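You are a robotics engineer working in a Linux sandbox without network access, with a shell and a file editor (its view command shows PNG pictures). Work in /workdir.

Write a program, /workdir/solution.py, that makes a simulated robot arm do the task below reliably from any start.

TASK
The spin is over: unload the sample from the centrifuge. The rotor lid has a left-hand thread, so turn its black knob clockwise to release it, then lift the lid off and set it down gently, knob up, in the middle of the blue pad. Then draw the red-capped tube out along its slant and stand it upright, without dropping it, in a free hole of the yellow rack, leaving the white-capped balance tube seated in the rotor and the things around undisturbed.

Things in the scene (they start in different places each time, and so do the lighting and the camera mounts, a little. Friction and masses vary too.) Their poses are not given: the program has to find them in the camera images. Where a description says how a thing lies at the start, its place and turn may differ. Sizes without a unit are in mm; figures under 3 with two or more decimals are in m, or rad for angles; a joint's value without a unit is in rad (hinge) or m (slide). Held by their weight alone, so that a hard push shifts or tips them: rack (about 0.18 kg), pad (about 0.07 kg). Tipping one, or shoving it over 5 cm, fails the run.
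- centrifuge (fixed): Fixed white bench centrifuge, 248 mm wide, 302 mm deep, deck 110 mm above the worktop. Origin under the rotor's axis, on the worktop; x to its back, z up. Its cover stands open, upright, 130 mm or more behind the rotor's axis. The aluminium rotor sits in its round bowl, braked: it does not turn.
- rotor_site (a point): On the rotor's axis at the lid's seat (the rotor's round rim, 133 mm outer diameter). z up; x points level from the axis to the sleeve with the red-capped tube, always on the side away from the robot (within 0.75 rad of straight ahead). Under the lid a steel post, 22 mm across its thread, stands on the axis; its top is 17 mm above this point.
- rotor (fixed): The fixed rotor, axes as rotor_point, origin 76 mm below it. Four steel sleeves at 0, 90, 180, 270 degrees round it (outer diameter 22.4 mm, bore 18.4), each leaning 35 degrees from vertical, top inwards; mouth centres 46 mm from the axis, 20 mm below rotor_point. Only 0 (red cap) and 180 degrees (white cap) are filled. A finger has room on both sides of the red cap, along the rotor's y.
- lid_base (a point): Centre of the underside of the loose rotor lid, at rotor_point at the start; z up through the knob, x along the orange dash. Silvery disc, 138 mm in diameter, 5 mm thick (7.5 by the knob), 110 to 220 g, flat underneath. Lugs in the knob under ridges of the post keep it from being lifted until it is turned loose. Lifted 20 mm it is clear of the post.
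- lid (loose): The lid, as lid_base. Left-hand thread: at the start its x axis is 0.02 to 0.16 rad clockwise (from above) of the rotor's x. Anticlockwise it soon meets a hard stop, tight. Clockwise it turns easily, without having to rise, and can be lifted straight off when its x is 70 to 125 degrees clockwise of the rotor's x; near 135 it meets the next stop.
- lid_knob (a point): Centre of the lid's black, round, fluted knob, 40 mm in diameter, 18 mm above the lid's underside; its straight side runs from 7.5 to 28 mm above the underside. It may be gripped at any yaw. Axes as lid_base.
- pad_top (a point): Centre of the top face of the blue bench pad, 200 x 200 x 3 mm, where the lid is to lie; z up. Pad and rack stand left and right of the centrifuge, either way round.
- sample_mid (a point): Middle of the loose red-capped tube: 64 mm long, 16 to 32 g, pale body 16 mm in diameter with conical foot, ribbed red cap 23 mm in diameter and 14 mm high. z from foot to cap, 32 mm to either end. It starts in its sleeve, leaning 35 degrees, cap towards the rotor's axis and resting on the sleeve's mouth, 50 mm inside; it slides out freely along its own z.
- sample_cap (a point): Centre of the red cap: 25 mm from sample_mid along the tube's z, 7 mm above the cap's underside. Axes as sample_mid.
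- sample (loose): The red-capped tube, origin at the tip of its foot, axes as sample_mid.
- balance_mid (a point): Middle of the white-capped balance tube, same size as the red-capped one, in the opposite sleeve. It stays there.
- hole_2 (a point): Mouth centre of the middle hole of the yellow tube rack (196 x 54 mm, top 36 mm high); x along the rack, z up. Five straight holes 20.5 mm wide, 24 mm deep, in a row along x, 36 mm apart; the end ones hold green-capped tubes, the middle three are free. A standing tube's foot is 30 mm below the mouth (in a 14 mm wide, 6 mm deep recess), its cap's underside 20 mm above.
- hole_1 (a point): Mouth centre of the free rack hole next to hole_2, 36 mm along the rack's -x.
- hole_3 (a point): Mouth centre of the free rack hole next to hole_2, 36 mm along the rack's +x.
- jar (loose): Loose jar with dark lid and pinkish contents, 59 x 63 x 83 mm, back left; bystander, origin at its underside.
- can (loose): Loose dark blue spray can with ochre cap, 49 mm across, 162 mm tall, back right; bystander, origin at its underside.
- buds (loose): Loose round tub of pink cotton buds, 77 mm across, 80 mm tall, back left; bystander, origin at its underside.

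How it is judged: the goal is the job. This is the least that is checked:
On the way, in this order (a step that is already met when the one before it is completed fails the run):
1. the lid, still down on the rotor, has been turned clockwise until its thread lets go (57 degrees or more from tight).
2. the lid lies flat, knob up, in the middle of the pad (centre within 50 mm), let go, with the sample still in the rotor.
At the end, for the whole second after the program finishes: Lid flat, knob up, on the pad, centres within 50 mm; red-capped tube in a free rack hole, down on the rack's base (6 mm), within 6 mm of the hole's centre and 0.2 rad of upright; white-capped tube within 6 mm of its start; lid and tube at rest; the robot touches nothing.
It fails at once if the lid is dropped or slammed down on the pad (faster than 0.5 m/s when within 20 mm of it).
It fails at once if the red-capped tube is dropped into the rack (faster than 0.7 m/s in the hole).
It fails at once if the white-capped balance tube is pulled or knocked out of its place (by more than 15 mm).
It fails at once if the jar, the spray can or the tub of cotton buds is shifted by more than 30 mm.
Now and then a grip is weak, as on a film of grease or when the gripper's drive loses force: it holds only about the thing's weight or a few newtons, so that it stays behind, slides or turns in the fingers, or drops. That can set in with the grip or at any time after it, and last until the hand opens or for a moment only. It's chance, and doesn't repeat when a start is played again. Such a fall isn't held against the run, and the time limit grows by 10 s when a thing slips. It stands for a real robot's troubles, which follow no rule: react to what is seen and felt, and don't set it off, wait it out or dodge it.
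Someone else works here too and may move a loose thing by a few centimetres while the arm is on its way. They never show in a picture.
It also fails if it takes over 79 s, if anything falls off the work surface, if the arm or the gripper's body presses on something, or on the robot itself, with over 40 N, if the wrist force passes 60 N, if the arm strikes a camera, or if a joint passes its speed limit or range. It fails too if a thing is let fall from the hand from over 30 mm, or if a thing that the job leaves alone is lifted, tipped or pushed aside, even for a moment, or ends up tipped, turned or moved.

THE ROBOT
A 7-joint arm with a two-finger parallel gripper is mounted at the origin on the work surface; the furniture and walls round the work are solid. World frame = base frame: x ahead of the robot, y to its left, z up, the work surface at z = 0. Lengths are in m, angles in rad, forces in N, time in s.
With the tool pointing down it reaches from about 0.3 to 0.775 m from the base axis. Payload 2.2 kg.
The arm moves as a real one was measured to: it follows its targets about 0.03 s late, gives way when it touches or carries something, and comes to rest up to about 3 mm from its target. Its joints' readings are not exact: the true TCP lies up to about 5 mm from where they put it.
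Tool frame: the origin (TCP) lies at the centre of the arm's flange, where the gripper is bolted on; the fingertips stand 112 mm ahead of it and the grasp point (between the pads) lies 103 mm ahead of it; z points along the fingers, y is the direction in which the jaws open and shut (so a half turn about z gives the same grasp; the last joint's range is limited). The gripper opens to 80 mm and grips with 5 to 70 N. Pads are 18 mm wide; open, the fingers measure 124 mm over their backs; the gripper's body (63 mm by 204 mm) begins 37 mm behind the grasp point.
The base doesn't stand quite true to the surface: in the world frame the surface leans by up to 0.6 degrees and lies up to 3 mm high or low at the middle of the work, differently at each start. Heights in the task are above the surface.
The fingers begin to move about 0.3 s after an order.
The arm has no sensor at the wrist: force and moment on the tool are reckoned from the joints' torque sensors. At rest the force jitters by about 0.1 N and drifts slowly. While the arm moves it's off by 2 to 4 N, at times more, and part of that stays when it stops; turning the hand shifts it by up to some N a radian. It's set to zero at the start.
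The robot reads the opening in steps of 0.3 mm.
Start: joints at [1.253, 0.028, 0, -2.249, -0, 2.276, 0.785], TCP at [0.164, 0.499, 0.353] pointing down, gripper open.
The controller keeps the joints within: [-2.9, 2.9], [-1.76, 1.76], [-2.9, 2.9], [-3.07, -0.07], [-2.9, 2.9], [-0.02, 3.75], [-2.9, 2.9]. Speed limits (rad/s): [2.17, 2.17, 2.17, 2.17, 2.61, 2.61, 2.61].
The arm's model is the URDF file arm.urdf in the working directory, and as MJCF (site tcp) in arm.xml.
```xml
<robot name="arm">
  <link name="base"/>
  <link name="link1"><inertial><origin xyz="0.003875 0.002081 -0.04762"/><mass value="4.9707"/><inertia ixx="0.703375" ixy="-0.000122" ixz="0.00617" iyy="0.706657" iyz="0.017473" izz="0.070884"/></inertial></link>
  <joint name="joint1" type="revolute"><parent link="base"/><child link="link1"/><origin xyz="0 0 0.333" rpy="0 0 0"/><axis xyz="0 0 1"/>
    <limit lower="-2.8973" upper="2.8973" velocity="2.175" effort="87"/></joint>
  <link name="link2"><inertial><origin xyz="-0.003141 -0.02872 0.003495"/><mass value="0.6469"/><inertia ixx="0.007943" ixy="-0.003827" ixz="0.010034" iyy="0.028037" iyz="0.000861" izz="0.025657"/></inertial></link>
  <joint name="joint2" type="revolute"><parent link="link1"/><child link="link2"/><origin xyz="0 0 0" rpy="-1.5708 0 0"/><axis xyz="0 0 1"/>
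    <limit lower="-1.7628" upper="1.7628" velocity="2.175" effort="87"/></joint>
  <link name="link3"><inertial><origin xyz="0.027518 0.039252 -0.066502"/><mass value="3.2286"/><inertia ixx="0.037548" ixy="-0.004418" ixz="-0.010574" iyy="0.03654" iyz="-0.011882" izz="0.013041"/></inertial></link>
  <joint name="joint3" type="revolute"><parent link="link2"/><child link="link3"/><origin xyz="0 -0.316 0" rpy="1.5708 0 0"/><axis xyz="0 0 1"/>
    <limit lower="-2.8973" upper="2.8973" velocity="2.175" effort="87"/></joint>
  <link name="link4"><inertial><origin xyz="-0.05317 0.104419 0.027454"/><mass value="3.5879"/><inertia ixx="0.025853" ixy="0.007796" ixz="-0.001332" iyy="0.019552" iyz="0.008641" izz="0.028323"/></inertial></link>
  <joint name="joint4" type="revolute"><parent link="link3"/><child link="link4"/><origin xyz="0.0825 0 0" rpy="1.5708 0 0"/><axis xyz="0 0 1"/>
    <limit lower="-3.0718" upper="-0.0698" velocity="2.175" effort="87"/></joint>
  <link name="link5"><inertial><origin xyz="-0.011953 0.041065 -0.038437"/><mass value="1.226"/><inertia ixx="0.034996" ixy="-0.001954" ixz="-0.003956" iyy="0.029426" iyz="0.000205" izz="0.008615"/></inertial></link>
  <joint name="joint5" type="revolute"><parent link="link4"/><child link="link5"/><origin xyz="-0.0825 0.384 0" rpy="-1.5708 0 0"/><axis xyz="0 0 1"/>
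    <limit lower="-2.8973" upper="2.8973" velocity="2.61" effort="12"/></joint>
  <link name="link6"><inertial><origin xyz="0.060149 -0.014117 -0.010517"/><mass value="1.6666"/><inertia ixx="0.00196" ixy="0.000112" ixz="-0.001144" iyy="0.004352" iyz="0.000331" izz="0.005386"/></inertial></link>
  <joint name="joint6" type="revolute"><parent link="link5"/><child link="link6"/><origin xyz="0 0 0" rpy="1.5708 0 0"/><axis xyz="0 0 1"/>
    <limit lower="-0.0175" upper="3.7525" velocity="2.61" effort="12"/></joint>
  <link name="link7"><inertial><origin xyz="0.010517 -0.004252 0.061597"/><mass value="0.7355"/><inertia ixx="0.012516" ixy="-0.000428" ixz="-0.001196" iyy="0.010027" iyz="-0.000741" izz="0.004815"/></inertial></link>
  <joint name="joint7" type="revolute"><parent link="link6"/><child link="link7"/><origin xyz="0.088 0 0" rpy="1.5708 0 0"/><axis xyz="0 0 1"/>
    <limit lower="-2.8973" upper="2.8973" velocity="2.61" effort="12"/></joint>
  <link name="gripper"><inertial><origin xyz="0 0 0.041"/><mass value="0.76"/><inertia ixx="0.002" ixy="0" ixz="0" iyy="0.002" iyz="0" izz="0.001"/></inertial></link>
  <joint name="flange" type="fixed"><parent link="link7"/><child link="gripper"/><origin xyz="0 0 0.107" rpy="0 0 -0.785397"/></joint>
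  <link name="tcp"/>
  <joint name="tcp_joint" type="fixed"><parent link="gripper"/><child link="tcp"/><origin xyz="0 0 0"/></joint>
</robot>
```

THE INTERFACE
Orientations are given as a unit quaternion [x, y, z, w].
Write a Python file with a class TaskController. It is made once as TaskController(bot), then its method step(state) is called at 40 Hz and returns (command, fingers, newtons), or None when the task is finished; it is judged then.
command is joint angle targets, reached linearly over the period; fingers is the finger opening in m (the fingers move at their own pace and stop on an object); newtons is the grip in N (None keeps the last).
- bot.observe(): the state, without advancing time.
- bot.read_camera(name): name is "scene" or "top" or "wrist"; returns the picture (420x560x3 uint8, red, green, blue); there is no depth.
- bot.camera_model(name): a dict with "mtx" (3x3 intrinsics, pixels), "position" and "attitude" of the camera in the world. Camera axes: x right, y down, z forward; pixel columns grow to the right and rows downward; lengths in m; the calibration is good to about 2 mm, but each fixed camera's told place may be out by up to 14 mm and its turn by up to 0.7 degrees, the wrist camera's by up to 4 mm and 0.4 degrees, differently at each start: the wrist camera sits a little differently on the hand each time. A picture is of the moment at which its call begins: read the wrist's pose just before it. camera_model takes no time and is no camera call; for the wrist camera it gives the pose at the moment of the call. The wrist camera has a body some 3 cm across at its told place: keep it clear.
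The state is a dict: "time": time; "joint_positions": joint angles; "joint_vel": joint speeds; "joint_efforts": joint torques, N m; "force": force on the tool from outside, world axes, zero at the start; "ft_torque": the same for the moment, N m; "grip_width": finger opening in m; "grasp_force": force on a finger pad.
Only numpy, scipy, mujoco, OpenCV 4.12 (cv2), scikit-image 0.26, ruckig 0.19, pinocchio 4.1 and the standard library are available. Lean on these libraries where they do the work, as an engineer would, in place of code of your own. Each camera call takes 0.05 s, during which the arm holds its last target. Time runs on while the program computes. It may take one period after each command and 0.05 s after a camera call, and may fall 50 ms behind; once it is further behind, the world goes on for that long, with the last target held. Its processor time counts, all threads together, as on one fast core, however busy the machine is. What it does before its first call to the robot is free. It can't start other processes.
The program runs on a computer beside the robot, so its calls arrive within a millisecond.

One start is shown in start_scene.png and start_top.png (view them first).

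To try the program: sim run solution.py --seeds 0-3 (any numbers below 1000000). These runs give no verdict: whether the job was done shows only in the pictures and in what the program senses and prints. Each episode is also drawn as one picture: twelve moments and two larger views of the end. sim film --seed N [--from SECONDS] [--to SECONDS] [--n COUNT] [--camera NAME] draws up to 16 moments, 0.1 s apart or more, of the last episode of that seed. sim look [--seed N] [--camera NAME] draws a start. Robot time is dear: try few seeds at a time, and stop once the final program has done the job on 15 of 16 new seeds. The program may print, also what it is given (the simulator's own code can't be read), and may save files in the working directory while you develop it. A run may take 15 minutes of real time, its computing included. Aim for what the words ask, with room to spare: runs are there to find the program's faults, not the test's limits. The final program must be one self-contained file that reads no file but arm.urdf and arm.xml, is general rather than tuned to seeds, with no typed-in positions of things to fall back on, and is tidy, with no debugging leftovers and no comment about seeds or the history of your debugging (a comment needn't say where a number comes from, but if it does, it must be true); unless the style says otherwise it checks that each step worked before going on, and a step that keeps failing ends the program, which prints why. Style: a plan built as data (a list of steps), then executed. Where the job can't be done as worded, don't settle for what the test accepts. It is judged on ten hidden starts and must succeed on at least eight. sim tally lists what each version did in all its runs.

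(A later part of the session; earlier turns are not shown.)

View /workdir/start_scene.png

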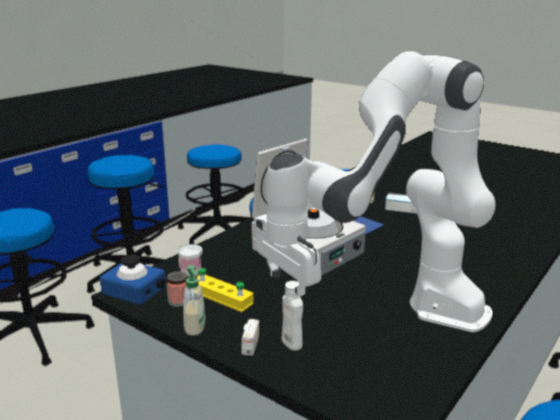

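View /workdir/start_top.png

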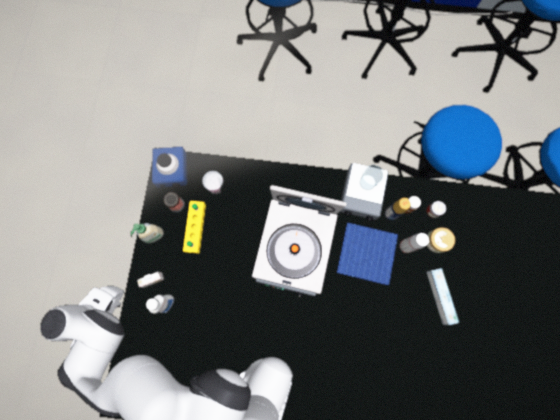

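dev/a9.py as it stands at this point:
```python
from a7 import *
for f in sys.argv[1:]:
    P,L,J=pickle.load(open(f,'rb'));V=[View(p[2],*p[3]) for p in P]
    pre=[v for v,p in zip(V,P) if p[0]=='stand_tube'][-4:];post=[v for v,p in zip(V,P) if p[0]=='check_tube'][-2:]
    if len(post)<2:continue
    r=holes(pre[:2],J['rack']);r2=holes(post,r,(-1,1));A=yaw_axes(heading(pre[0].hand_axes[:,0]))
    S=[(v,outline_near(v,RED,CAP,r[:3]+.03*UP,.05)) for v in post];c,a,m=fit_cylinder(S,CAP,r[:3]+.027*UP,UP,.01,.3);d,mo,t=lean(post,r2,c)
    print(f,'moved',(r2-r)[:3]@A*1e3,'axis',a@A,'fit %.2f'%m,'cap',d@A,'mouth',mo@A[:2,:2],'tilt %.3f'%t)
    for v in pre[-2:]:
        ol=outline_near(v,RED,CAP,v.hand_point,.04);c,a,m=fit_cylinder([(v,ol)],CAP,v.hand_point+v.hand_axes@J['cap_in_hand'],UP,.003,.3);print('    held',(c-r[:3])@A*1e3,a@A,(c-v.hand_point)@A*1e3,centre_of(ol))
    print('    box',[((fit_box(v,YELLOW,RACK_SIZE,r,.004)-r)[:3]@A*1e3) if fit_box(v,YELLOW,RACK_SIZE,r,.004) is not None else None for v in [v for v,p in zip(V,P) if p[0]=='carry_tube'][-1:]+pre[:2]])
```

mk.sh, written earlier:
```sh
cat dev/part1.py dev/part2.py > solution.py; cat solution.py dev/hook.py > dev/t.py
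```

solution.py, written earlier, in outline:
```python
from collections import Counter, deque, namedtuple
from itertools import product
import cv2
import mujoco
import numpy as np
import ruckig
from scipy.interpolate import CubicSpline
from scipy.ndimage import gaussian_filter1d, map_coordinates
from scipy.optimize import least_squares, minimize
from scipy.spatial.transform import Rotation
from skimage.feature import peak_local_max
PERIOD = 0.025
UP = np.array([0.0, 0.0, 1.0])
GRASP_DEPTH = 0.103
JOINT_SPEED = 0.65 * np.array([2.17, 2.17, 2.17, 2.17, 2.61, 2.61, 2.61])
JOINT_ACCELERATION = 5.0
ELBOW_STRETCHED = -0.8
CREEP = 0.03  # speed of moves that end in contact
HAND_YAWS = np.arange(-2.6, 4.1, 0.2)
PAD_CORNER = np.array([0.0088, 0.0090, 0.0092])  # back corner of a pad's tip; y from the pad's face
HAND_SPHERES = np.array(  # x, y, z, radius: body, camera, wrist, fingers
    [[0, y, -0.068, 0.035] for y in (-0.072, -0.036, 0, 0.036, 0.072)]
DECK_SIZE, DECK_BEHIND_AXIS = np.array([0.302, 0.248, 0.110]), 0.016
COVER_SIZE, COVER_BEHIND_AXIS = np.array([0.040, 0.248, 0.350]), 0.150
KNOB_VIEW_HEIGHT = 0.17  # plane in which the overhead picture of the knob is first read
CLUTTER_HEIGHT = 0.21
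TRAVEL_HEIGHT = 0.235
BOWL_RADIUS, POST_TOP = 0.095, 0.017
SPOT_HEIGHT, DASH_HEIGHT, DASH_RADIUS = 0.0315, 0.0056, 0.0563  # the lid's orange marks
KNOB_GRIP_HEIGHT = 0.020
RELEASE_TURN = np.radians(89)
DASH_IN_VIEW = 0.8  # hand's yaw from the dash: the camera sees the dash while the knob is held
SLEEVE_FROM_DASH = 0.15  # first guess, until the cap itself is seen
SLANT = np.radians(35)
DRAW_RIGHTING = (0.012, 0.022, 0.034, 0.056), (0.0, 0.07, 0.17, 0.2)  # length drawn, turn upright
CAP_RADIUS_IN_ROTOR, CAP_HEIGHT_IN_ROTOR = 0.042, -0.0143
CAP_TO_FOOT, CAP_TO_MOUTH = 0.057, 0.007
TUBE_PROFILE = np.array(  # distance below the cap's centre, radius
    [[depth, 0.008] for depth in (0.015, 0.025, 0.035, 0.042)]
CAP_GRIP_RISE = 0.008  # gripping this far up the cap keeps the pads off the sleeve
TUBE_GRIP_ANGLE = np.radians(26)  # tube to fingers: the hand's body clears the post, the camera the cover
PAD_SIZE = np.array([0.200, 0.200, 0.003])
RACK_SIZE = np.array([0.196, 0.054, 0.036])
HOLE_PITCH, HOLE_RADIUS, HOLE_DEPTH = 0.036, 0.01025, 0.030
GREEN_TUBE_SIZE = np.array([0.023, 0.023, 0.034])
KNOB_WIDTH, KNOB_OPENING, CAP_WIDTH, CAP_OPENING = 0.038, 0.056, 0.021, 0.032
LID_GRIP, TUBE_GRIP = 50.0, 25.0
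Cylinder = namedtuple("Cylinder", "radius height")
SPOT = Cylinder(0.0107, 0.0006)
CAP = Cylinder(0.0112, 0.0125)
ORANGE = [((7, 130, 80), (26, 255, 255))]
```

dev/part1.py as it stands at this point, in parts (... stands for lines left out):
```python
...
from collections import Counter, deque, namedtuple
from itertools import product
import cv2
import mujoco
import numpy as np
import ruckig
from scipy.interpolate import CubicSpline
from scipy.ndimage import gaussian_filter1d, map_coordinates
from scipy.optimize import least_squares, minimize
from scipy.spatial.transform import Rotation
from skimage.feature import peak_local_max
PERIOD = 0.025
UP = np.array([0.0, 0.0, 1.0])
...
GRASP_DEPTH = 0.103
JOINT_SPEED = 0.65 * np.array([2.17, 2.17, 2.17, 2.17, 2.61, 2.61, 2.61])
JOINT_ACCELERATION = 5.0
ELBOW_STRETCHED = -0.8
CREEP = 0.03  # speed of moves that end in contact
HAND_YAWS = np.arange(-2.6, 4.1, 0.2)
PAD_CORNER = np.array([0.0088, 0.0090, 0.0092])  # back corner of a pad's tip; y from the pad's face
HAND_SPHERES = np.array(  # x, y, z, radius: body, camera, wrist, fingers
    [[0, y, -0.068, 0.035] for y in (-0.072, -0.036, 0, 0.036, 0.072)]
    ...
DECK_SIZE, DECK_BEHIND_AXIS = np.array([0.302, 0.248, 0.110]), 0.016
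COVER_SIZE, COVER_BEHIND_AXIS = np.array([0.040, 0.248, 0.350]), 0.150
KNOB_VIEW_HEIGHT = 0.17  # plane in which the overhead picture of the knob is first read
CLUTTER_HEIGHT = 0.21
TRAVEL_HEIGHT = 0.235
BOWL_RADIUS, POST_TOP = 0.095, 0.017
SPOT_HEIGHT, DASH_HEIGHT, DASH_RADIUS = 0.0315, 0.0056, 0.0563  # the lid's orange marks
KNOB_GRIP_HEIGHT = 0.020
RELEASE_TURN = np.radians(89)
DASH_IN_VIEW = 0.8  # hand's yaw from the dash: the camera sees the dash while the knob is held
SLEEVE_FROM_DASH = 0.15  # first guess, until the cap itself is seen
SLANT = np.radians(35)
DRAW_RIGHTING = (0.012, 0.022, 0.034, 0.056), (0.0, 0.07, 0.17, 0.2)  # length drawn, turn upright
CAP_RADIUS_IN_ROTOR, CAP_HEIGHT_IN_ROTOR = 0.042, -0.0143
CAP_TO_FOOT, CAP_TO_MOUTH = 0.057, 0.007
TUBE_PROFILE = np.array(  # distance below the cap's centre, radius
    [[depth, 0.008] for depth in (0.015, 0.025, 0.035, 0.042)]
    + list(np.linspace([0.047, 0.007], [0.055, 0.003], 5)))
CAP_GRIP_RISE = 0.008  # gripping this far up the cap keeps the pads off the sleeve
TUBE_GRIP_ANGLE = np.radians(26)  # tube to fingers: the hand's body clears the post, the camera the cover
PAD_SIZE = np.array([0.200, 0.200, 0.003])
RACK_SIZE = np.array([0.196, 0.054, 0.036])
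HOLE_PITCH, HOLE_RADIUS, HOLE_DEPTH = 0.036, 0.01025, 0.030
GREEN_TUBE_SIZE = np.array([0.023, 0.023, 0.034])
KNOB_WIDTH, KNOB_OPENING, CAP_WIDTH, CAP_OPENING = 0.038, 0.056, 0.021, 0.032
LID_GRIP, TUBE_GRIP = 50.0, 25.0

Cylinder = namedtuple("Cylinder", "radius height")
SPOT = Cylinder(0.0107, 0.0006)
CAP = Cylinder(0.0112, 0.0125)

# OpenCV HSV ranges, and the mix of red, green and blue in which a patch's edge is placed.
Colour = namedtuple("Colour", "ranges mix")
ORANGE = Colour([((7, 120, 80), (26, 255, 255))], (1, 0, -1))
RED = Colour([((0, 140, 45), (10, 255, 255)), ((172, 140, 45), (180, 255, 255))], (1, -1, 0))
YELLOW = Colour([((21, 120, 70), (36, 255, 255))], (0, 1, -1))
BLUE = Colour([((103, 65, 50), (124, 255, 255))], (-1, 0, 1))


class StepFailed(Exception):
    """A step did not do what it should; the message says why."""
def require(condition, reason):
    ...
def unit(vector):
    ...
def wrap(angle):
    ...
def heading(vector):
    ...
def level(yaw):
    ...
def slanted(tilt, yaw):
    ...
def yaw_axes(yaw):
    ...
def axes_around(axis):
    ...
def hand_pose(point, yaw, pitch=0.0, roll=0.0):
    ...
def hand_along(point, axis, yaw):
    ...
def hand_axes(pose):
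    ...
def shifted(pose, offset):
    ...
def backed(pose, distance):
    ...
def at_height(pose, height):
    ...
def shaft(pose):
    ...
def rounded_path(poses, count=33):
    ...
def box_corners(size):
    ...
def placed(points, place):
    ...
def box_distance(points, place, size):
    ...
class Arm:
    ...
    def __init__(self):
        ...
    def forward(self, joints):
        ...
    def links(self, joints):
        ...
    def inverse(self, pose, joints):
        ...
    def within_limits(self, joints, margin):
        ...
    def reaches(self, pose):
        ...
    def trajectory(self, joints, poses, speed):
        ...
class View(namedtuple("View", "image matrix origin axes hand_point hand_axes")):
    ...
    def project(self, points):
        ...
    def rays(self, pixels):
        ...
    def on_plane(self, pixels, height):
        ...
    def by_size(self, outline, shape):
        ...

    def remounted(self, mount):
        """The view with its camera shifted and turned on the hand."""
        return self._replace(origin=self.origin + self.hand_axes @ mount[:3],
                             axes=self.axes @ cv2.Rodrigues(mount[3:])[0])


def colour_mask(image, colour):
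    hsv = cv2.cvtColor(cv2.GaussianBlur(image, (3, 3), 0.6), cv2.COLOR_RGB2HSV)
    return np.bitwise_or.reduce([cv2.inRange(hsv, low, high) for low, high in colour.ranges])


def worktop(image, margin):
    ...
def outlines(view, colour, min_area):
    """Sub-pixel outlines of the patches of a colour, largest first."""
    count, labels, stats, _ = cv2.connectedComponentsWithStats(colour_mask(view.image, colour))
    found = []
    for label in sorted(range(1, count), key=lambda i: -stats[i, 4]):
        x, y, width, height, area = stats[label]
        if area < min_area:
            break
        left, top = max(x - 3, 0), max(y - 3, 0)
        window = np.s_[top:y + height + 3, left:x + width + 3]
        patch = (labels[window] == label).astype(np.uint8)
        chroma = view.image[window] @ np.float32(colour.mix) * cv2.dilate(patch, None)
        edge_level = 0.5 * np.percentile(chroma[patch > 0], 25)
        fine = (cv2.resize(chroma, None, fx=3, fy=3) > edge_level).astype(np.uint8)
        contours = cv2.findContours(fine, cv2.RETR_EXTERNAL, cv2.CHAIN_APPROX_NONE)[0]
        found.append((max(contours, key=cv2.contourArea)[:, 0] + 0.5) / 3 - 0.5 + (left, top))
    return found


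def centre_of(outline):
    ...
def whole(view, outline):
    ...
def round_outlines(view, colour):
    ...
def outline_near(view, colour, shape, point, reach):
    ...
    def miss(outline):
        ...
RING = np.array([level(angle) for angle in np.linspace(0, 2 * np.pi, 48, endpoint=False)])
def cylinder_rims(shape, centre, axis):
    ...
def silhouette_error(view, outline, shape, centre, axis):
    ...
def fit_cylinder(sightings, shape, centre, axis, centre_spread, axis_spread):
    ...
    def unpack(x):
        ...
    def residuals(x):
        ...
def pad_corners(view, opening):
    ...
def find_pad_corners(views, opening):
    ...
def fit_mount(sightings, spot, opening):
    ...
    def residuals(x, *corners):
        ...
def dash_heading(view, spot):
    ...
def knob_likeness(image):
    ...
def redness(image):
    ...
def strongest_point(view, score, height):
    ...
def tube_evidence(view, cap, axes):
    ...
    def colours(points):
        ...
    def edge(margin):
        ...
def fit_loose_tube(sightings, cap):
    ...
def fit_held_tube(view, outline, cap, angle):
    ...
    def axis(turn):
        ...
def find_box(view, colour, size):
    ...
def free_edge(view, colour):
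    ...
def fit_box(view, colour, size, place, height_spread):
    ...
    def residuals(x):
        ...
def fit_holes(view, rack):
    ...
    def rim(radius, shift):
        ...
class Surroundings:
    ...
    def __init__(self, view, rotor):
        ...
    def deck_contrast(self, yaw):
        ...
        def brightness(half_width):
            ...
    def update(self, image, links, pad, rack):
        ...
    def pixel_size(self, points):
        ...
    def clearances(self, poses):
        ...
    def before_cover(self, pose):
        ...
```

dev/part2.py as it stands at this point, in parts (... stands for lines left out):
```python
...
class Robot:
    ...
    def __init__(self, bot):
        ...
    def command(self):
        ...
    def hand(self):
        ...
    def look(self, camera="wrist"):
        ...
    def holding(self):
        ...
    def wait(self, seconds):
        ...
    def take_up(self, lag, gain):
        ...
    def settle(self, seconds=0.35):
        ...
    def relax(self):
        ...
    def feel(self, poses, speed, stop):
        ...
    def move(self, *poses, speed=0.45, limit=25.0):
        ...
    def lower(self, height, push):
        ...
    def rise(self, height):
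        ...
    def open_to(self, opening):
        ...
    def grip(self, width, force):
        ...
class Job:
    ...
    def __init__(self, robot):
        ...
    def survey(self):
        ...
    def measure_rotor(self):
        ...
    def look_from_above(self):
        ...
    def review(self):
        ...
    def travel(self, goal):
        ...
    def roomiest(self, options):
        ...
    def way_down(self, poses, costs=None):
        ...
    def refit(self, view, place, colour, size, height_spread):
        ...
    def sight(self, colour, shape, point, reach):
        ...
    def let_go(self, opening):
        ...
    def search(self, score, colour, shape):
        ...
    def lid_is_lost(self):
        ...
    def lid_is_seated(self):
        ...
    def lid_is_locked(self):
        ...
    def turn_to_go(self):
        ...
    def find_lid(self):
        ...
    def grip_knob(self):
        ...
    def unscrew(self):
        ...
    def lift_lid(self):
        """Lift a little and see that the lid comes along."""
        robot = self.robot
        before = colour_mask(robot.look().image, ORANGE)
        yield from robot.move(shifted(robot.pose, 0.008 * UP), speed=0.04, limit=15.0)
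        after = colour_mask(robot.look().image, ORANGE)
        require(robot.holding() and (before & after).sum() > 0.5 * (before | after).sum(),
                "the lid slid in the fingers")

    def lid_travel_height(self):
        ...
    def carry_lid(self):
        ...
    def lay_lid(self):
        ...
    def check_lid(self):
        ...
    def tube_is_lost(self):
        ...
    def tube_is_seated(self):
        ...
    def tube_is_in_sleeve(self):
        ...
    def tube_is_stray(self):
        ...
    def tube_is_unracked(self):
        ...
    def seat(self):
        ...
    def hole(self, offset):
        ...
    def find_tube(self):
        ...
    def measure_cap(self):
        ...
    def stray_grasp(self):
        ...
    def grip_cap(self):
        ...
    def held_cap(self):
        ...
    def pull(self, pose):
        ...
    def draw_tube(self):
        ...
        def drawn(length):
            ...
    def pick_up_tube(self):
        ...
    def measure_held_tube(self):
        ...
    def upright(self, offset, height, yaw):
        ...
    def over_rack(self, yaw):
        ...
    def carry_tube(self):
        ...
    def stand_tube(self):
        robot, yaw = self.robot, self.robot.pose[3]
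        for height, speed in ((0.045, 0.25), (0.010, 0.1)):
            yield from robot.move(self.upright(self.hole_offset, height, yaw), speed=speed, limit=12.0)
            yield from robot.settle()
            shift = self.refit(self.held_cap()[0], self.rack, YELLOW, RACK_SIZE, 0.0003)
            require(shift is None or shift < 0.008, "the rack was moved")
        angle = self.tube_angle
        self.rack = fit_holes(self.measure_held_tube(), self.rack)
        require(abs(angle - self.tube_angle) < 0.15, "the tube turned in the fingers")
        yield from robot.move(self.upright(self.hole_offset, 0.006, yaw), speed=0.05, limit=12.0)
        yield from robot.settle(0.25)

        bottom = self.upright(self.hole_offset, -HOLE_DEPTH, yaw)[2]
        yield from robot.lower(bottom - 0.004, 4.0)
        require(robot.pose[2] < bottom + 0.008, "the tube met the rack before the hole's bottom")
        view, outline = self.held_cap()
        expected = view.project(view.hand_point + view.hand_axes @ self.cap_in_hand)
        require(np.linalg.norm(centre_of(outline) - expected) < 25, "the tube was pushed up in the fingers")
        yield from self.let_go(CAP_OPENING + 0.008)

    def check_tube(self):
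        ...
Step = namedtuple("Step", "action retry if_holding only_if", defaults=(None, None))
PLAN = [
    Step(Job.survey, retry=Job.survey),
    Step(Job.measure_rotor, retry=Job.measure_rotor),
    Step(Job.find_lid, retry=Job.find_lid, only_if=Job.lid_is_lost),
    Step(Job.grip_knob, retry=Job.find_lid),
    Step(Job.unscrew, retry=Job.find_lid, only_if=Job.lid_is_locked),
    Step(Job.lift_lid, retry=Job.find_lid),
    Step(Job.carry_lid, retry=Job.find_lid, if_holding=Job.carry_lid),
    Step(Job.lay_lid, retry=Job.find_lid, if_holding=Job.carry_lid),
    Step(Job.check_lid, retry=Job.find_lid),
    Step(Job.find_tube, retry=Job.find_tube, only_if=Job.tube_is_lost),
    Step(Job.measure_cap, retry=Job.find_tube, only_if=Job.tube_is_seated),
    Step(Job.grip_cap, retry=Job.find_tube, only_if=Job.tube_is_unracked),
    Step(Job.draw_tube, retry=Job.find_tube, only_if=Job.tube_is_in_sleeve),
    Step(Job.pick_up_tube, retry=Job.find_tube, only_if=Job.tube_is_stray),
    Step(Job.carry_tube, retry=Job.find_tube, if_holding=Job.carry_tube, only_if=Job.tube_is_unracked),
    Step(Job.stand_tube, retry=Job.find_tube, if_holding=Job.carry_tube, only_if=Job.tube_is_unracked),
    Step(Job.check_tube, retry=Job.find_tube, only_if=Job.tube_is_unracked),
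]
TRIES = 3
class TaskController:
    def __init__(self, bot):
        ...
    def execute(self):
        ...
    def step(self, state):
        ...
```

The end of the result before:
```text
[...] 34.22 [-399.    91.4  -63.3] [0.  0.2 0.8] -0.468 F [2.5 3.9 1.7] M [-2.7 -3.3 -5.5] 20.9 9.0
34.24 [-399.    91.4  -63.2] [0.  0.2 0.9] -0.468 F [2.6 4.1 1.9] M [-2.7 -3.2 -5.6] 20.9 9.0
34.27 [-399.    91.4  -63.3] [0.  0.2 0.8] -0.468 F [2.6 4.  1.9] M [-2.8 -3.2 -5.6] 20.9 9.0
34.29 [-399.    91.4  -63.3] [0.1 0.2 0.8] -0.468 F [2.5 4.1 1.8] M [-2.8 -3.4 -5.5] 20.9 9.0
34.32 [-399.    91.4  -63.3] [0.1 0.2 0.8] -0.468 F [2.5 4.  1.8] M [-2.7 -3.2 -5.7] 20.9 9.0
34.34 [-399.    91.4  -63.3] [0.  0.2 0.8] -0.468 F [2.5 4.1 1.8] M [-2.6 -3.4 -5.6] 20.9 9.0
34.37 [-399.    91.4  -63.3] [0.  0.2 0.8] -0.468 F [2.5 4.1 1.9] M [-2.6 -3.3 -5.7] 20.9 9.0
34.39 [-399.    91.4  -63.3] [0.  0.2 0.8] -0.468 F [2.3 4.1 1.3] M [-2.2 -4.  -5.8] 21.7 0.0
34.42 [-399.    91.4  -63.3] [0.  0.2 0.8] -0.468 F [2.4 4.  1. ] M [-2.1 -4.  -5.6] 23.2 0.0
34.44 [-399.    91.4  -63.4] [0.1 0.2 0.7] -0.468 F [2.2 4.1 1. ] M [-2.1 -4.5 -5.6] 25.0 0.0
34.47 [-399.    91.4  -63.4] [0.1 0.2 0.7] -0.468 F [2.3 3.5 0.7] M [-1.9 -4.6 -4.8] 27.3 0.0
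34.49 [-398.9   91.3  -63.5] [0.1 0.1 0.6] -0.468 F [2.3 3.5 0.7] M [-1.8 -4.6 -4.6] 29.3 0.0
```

```bash
cd /workdir; python3 - <<'E'
def rep(a,b):
    global s
    assert a in s,a
    s=s.replace(a,b)
s=open('dev/part1.py').read()
rep("GREEN_TUBE_SIZE =","HOLE_PLAY = 0.002\nGREEN_TUBE_SIZE =")
open('dev/part1.py','w').write(s)
s=open('dev/part2.py').read()
rep('''        yield from robot.lower(bottom - 0.004, 4.0)
''','''        if not (yield from robot.lower(bottom + 0.010, 4.0)):
            # Let go, the tube tips away from the camera; set down by that wall, it cannot tip far.
            yield from robot.move(shifted(robot.pose, -HOLE_PLAY * level(yaw)), speed=CREEP, limit=12.0)
            yield from robot.lower(bottom - 0.004, 4.0)
''')
open('dev/part2.py','w').write(s)
E
sh dev/mk.sh; sim run dev/t.py --seeds 4,15; python3 dev/a9.py $(ls -t dev/r_*.pkl|head -2)
```

```text
seed 4: ran (39.79 s, 0.09 s of it while the program computed)
  peaks (forces smoothed over 0.04 s; joint_speed as a share of its limit): {'wrist_N': 5.58, 'joint_speed': 0.65}
  printed:
    Done: the lid lies on the pad and the sample stands in the rack.
    dev/r_79665.pkl mount [ 0.0003 -0.0026  0.0004  0.0034  0.0016  0.0003] rotor [ 0.46   -0.0556  0.1351] dash,sleeve -0.6338968887931797 -0.43746871403530274
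    ['carry_lid yaw -2.4 room 28', 'carry_tube yaw 0.4 room 30', 'check_tube yaw -0.8 room 81']
    cap-hole [-0.0043 -0.0019  0.0287] 0 [0.0023 0.0002 0.0085] 0.44400000000000084
seed 15: ran (41.43 s, 0.11 s of it while the program computed)
  peaks (forces smoothed over 0.04 s; joint_speed as a share of its limit): {'wrist_N': 6.26, 'joint_speed': 0.65}
  printed:
    Done: the lid lies on the pad and the sample stands in the rack.
    dev/r_91388.pkl mount [-0.0002  0.0012  0.0057  0.0045  0.0011 -0.0027] rotor [0.5487 0.1345 0.1303] dash,sleeve -0.40816459026335 -0.2796069163318685
    ['carry_lid yaw -1.2 room 28', 'carry_tube yaw 3.0 room 15', 'check_tube yaw 1.8 room 58']
    cap-hole [ 0.0073 -0.0004  0.0293] 0 [0.0025 0.0002 0.0086] 0.4280000000000008
seed 4 drawn, picture: /workdir/pics/film_14_4.png
seed 15 drawn, picture: /workdir/pics/film_14_15.png
2 run
dev/r_91388.pkl moved [0.45 0.01 0.07] axis [-0.71  0.11  0.7 ] fit 3.64 cap [-7.29 -0.27 30.24] mouth [-1.18 -0.16] tilt 0.202
    held [-0.7  -0.15 68.4 ] [0.07 0.02 1.  ] [-1.4  -0.15 -8.81] [336.17 355.5 ]
    held [-2.72 -0.49 26.34] [0.06 0.01 1.  ] [-1.83 -0.26 -8.95] [336.5  355.67]
    box [array([-0.46, -0.45,  1.97]), array([-0.92, -0.4 ,  1.08]), array([-1.75, -0.65,  0.6 ])]
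dev/r_79665.pkl moved [1.08 0.12 1.15] axis [ 0.18 -0.28  0.94] fit 1.19 cap [-3.46  0.14 27.85] mouth [-1.25  0.35] tilt 0.080
    held [-2.58  0.02 66.6 ] [0.09 0.01 1.  ] [-1.66 -0.17 -8.67] [347.17 343.83]
    held [-2.45 -0.32 26.71] [0.09 0.02 1.  ] [-1.59 -0.16 -8.67] [347.17 344.  ]
    box [array([ 1.59, -0.9 , -0.6 ]), array([-2.13, -0.02, -0.51]), array([-1.69, -0.04,  0.3 ])]
```

```bash
cd /workdir; cat > dev/end.py <<'E'
import sys,pickle;sys.path.insert(0,'.')
from solution import *
rows=[]
for f in sys.argv[1:]:
    P,L,J=pickle.load(open(f,'rb'));o=[]
    for p in P[-3:]:
        v=View(p[2],*p[3]);c=J['rack'][:3]+J['hole_offset']*level(J['rack'][3]);u=v.project(c+.015*UP);im=cv2.resize(cv2.getRectSubPix(v.image[...,::-1].copy(),(171,171),tuple(u)),None,fx=3,fy=3)
        ol=outline_near(v,RED,CAP,c+.027*UP,.06)
        for q in ol[::4]:cv2.circle(im,tuple(((q-u+85)*3+1).astype(int)),1,(255,255,0))
        o.append(im)
    rows.append(np.hstack(o))
cv2.imwrite('m.png',np.vstack(rows))
E
python3 dev/end.py dev/r_91388.pkl dev/r_79665.pkl dev/r_71380.pkl
```

View /workdir/m.png

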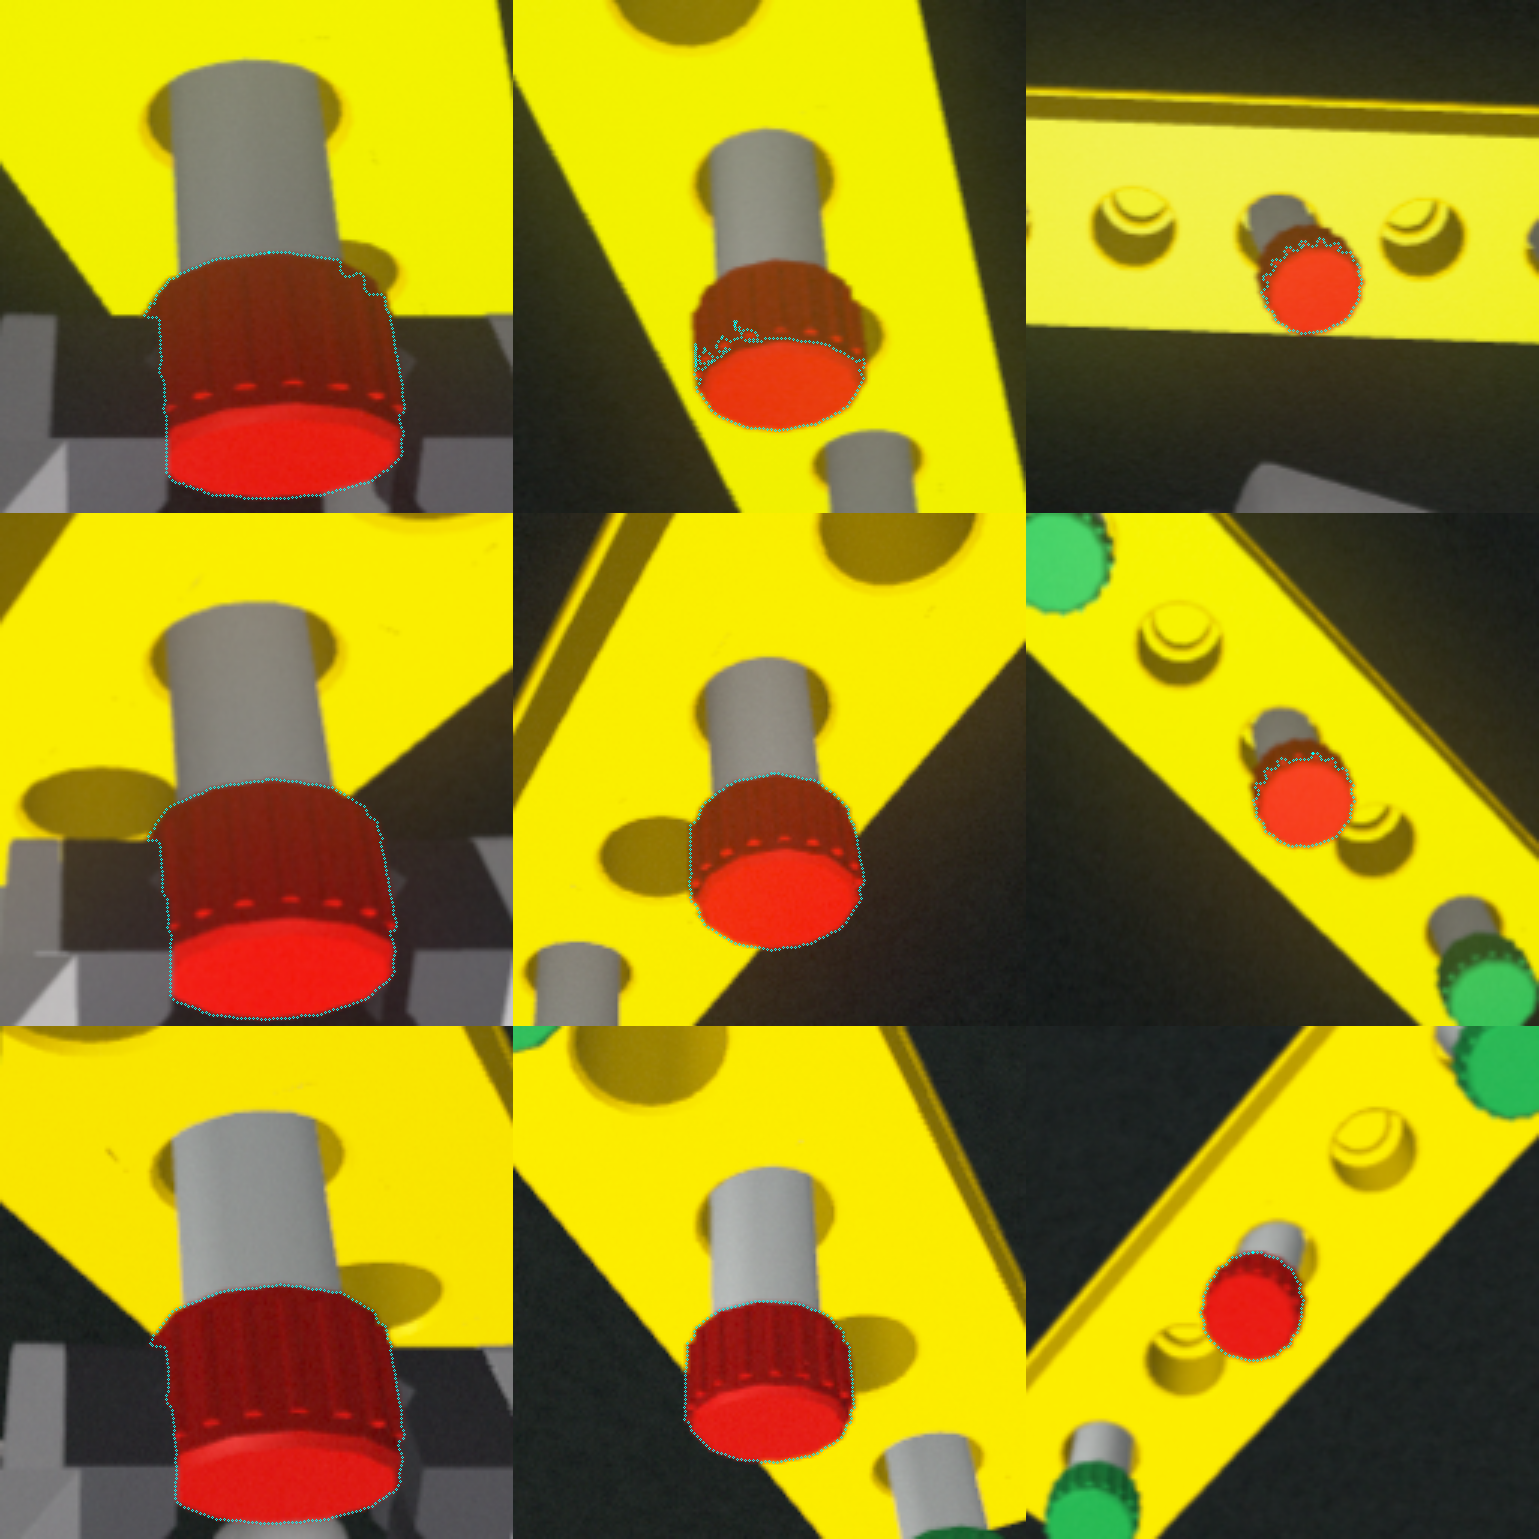

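```bash
cd /workdir; python3 - <<'E'
def rep(a,b):
    global s
    assert a in s,a
    s=s.replace(a,b)
s=open('dev/part1.py').read()
rep('''# OpenCV HSV ranges, and the mix of red, green and blue in which a patch's edge is placed.
Colour = namedtuple("Colour", "ranges mix")''','''# OpenCV HSV ranges; the mix of red, green and blue in which a patch's edge is placed; and ranges that
# count only as part of such a patch (the cap's shaded side looks brown in the rack's yellow glow).
Colour = namedtuple("Colour", "ranges mix fringe", defaults=([],))''')
rep("(1, -1, 0))","(1, -1, 0),\n             [((10, 140, 45), (17, 255, 255))])")
rep("def colour_mask(image, colour):","def colour_mask(image, ranges):")
rep("in colour.ranges]","in ranges]")
rep("    count, labels, stats, _ = cv2.connectedComponentsWithStats(colour_mask(view.image, colour))\n","""    core = colour_mask(view.image, colour.ranges)
    mask = colour_mask(view.image, colour.ranges + colour.fringe)
    count, labels, stats, _ = cv2.connectedComponentsWithStats(mask)
""")
rep("        chroma = view","        if np.count_nonzero(core[window] & patch) < 0.25 * area:\n            continue\n        chroma = view")
rep("chroma[patch > 0], 25)","chroma[patch > 0], 15)")
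open('dev/part1.py','w').write(s)
s=open('dev/part2.py').read()
rep("image, ORANGE)","image, ORANGE.ranges)")
open('dev/part2.py','w').write(s)
E
sh dev/mk.sh; python3 dev/a9.py dev/r_91388.pkl dev/r_79665.pkl | grep moved
python3 - <<'E'
s=open('dev/t.py').read()
s=s.replace("shifted(robot.pose, -HOLE_PLAY * level(yaw)),","shifted(robot.pose, -HOLE_PLAY * level(yaw))-[0,0,0,0,.035,0],")
s=s.replace('''        yield from self.let_go(CAP_OPENING + 0.008)
''','''        robot.opening=.04
        for k in range(16):
            v=_look(robot);o=outline_near(v,RED,CAP,v.hand_point,.05)
            print(round(robot.state['time'],2),robot.state['grip_width'],None if o is None else centre_of(o),robot.state['force']@yaw_axes(yaw))
            yield from robot.wait(.025 if k<10 else .2)
        yield from self.let_go(CAP_OPENING + 0.008)
''')
open('dev/t2.py','w').write(s)
E
sim run dev/t2.py --seeds 15; python3 dev/a9.py dev/r_91388.pkl
```

```text
dev/r_91388.pkl moved [0.45 0.01 0.07] axis [-0.11 -0.01  0.99] fit 0.43 cap [-5.78 -0.61 27.54] mouth [-1.22 -0.12] tilt 0.166
dev/r_79665.pkl moved [1.08 0.12 1.15] axis [-0.07 -0.01  1.  ] fit 0.71 cap [-3.02  0.   28.11] mouth [-1.22  0.37] tilt 0.065
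seed 15: ran (42.93 s, 0.11 s of it while the program computed)
  peaks (forces smoothed over 0.04 s; joint_speed as a share of its limit): {'wrist_N': 3.25, 'joint_speed': 0.65}
  printed:
    34.81 0.020655 [336.3333 355.5   ] [1.5401 1.7015 1.6049]
    34.93 0.020655 [336.3333 355.3333] [1.5226 1.8736 1.1362]
    35.01 0.020655 [336.3333 355.5   ] [1.7254 1.6325 1.3668]
    35.08 0.020655 [336.3333 355.5   ] [1.8744 1.6356 1.2558]
    35.16 0.020655 [336.3333 355.5   ] [1.7947 1.7129 1.2789]
    35.23 0.02142 [336.6667 355.3333] [1.4809 1.3815 0.493 ]
    35.31 0.026775 [338.6667 356.5   ] [1.6269 1.7244 0.2948]
    35.38 0.033915 [342. 358.] [1.76   1.6229 0.806 ]
    35.46 0.03876 [345.1667 358.1667] [1.673  1.5934 0.7494]
    35.53 0.03978 [347.6667 357.5   ] [1.7424 1.4806 0.8689]
    35.61 0.040035 [350. 356.] [1.5279 1.4263 0.9646]
    35.86 0.040035 [351.5    352.1667] [1.5353 1.5147 0.8493]
    36.11 0.040035 [351.6667 352.3333] [1.58   1.3213 0.9926]
    36.36 0.040035 [351.8333 352.3333] [1.7588 1.4626 1.1677]
    36.61 0.040035 [351.8333 352.5   ] [1.7841 1.5017 1.1257]
    36.86 0.040035 [351.8333 352.3333] [1.7668 1.538  1.1178]
    Done: the lid lies on the pad and the sample stands in the rack.
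    dev/r_91388.pkl mount [-0.0002  0.0012  0.0057  0.0045  0.0011 -0.0027] rotor [0.5487 0.1345 0.1303] dash,sleeve -0.4079019874232302 -0.2798805310784563
    ['carry_lid yaw -1.2 room 28', 'carry_tube yaw 3.0 room 15', 'check_tube yaw 1.8 room 58']
    cap-hole [-0.0007  0.0039  0.0263] 0 [0.0026 0.0001 0.0085] 0.4200000000000008
seed 15 drawn, picture: /workdir/pics/film_15_15.png
1 run
dev/r_91388.pkl moved [1.05 0.1  0.61] axis [ 0.06 -0.13  0.99] fit 0.69 cap [ 1.24 -3.89 27.33] mouth [ 0.17 -2.11] tilt 0.076
    held [-0.51 -0.15 68.75] [0.06 0.01 1.  ] [-1.24 -0.1  -8.82] [336.17 355.33]
    held [-1.57 -0.47 26.83] [0.08 0.   1.  ] [-1.34 -0.18 -8.74] [336.33 355.33]
    box [array([-0.34, -0.4 ,  1.94]), array([-0.72, -0.38,  1.48]), array([-1.43, -0.58,  0.81])]
```

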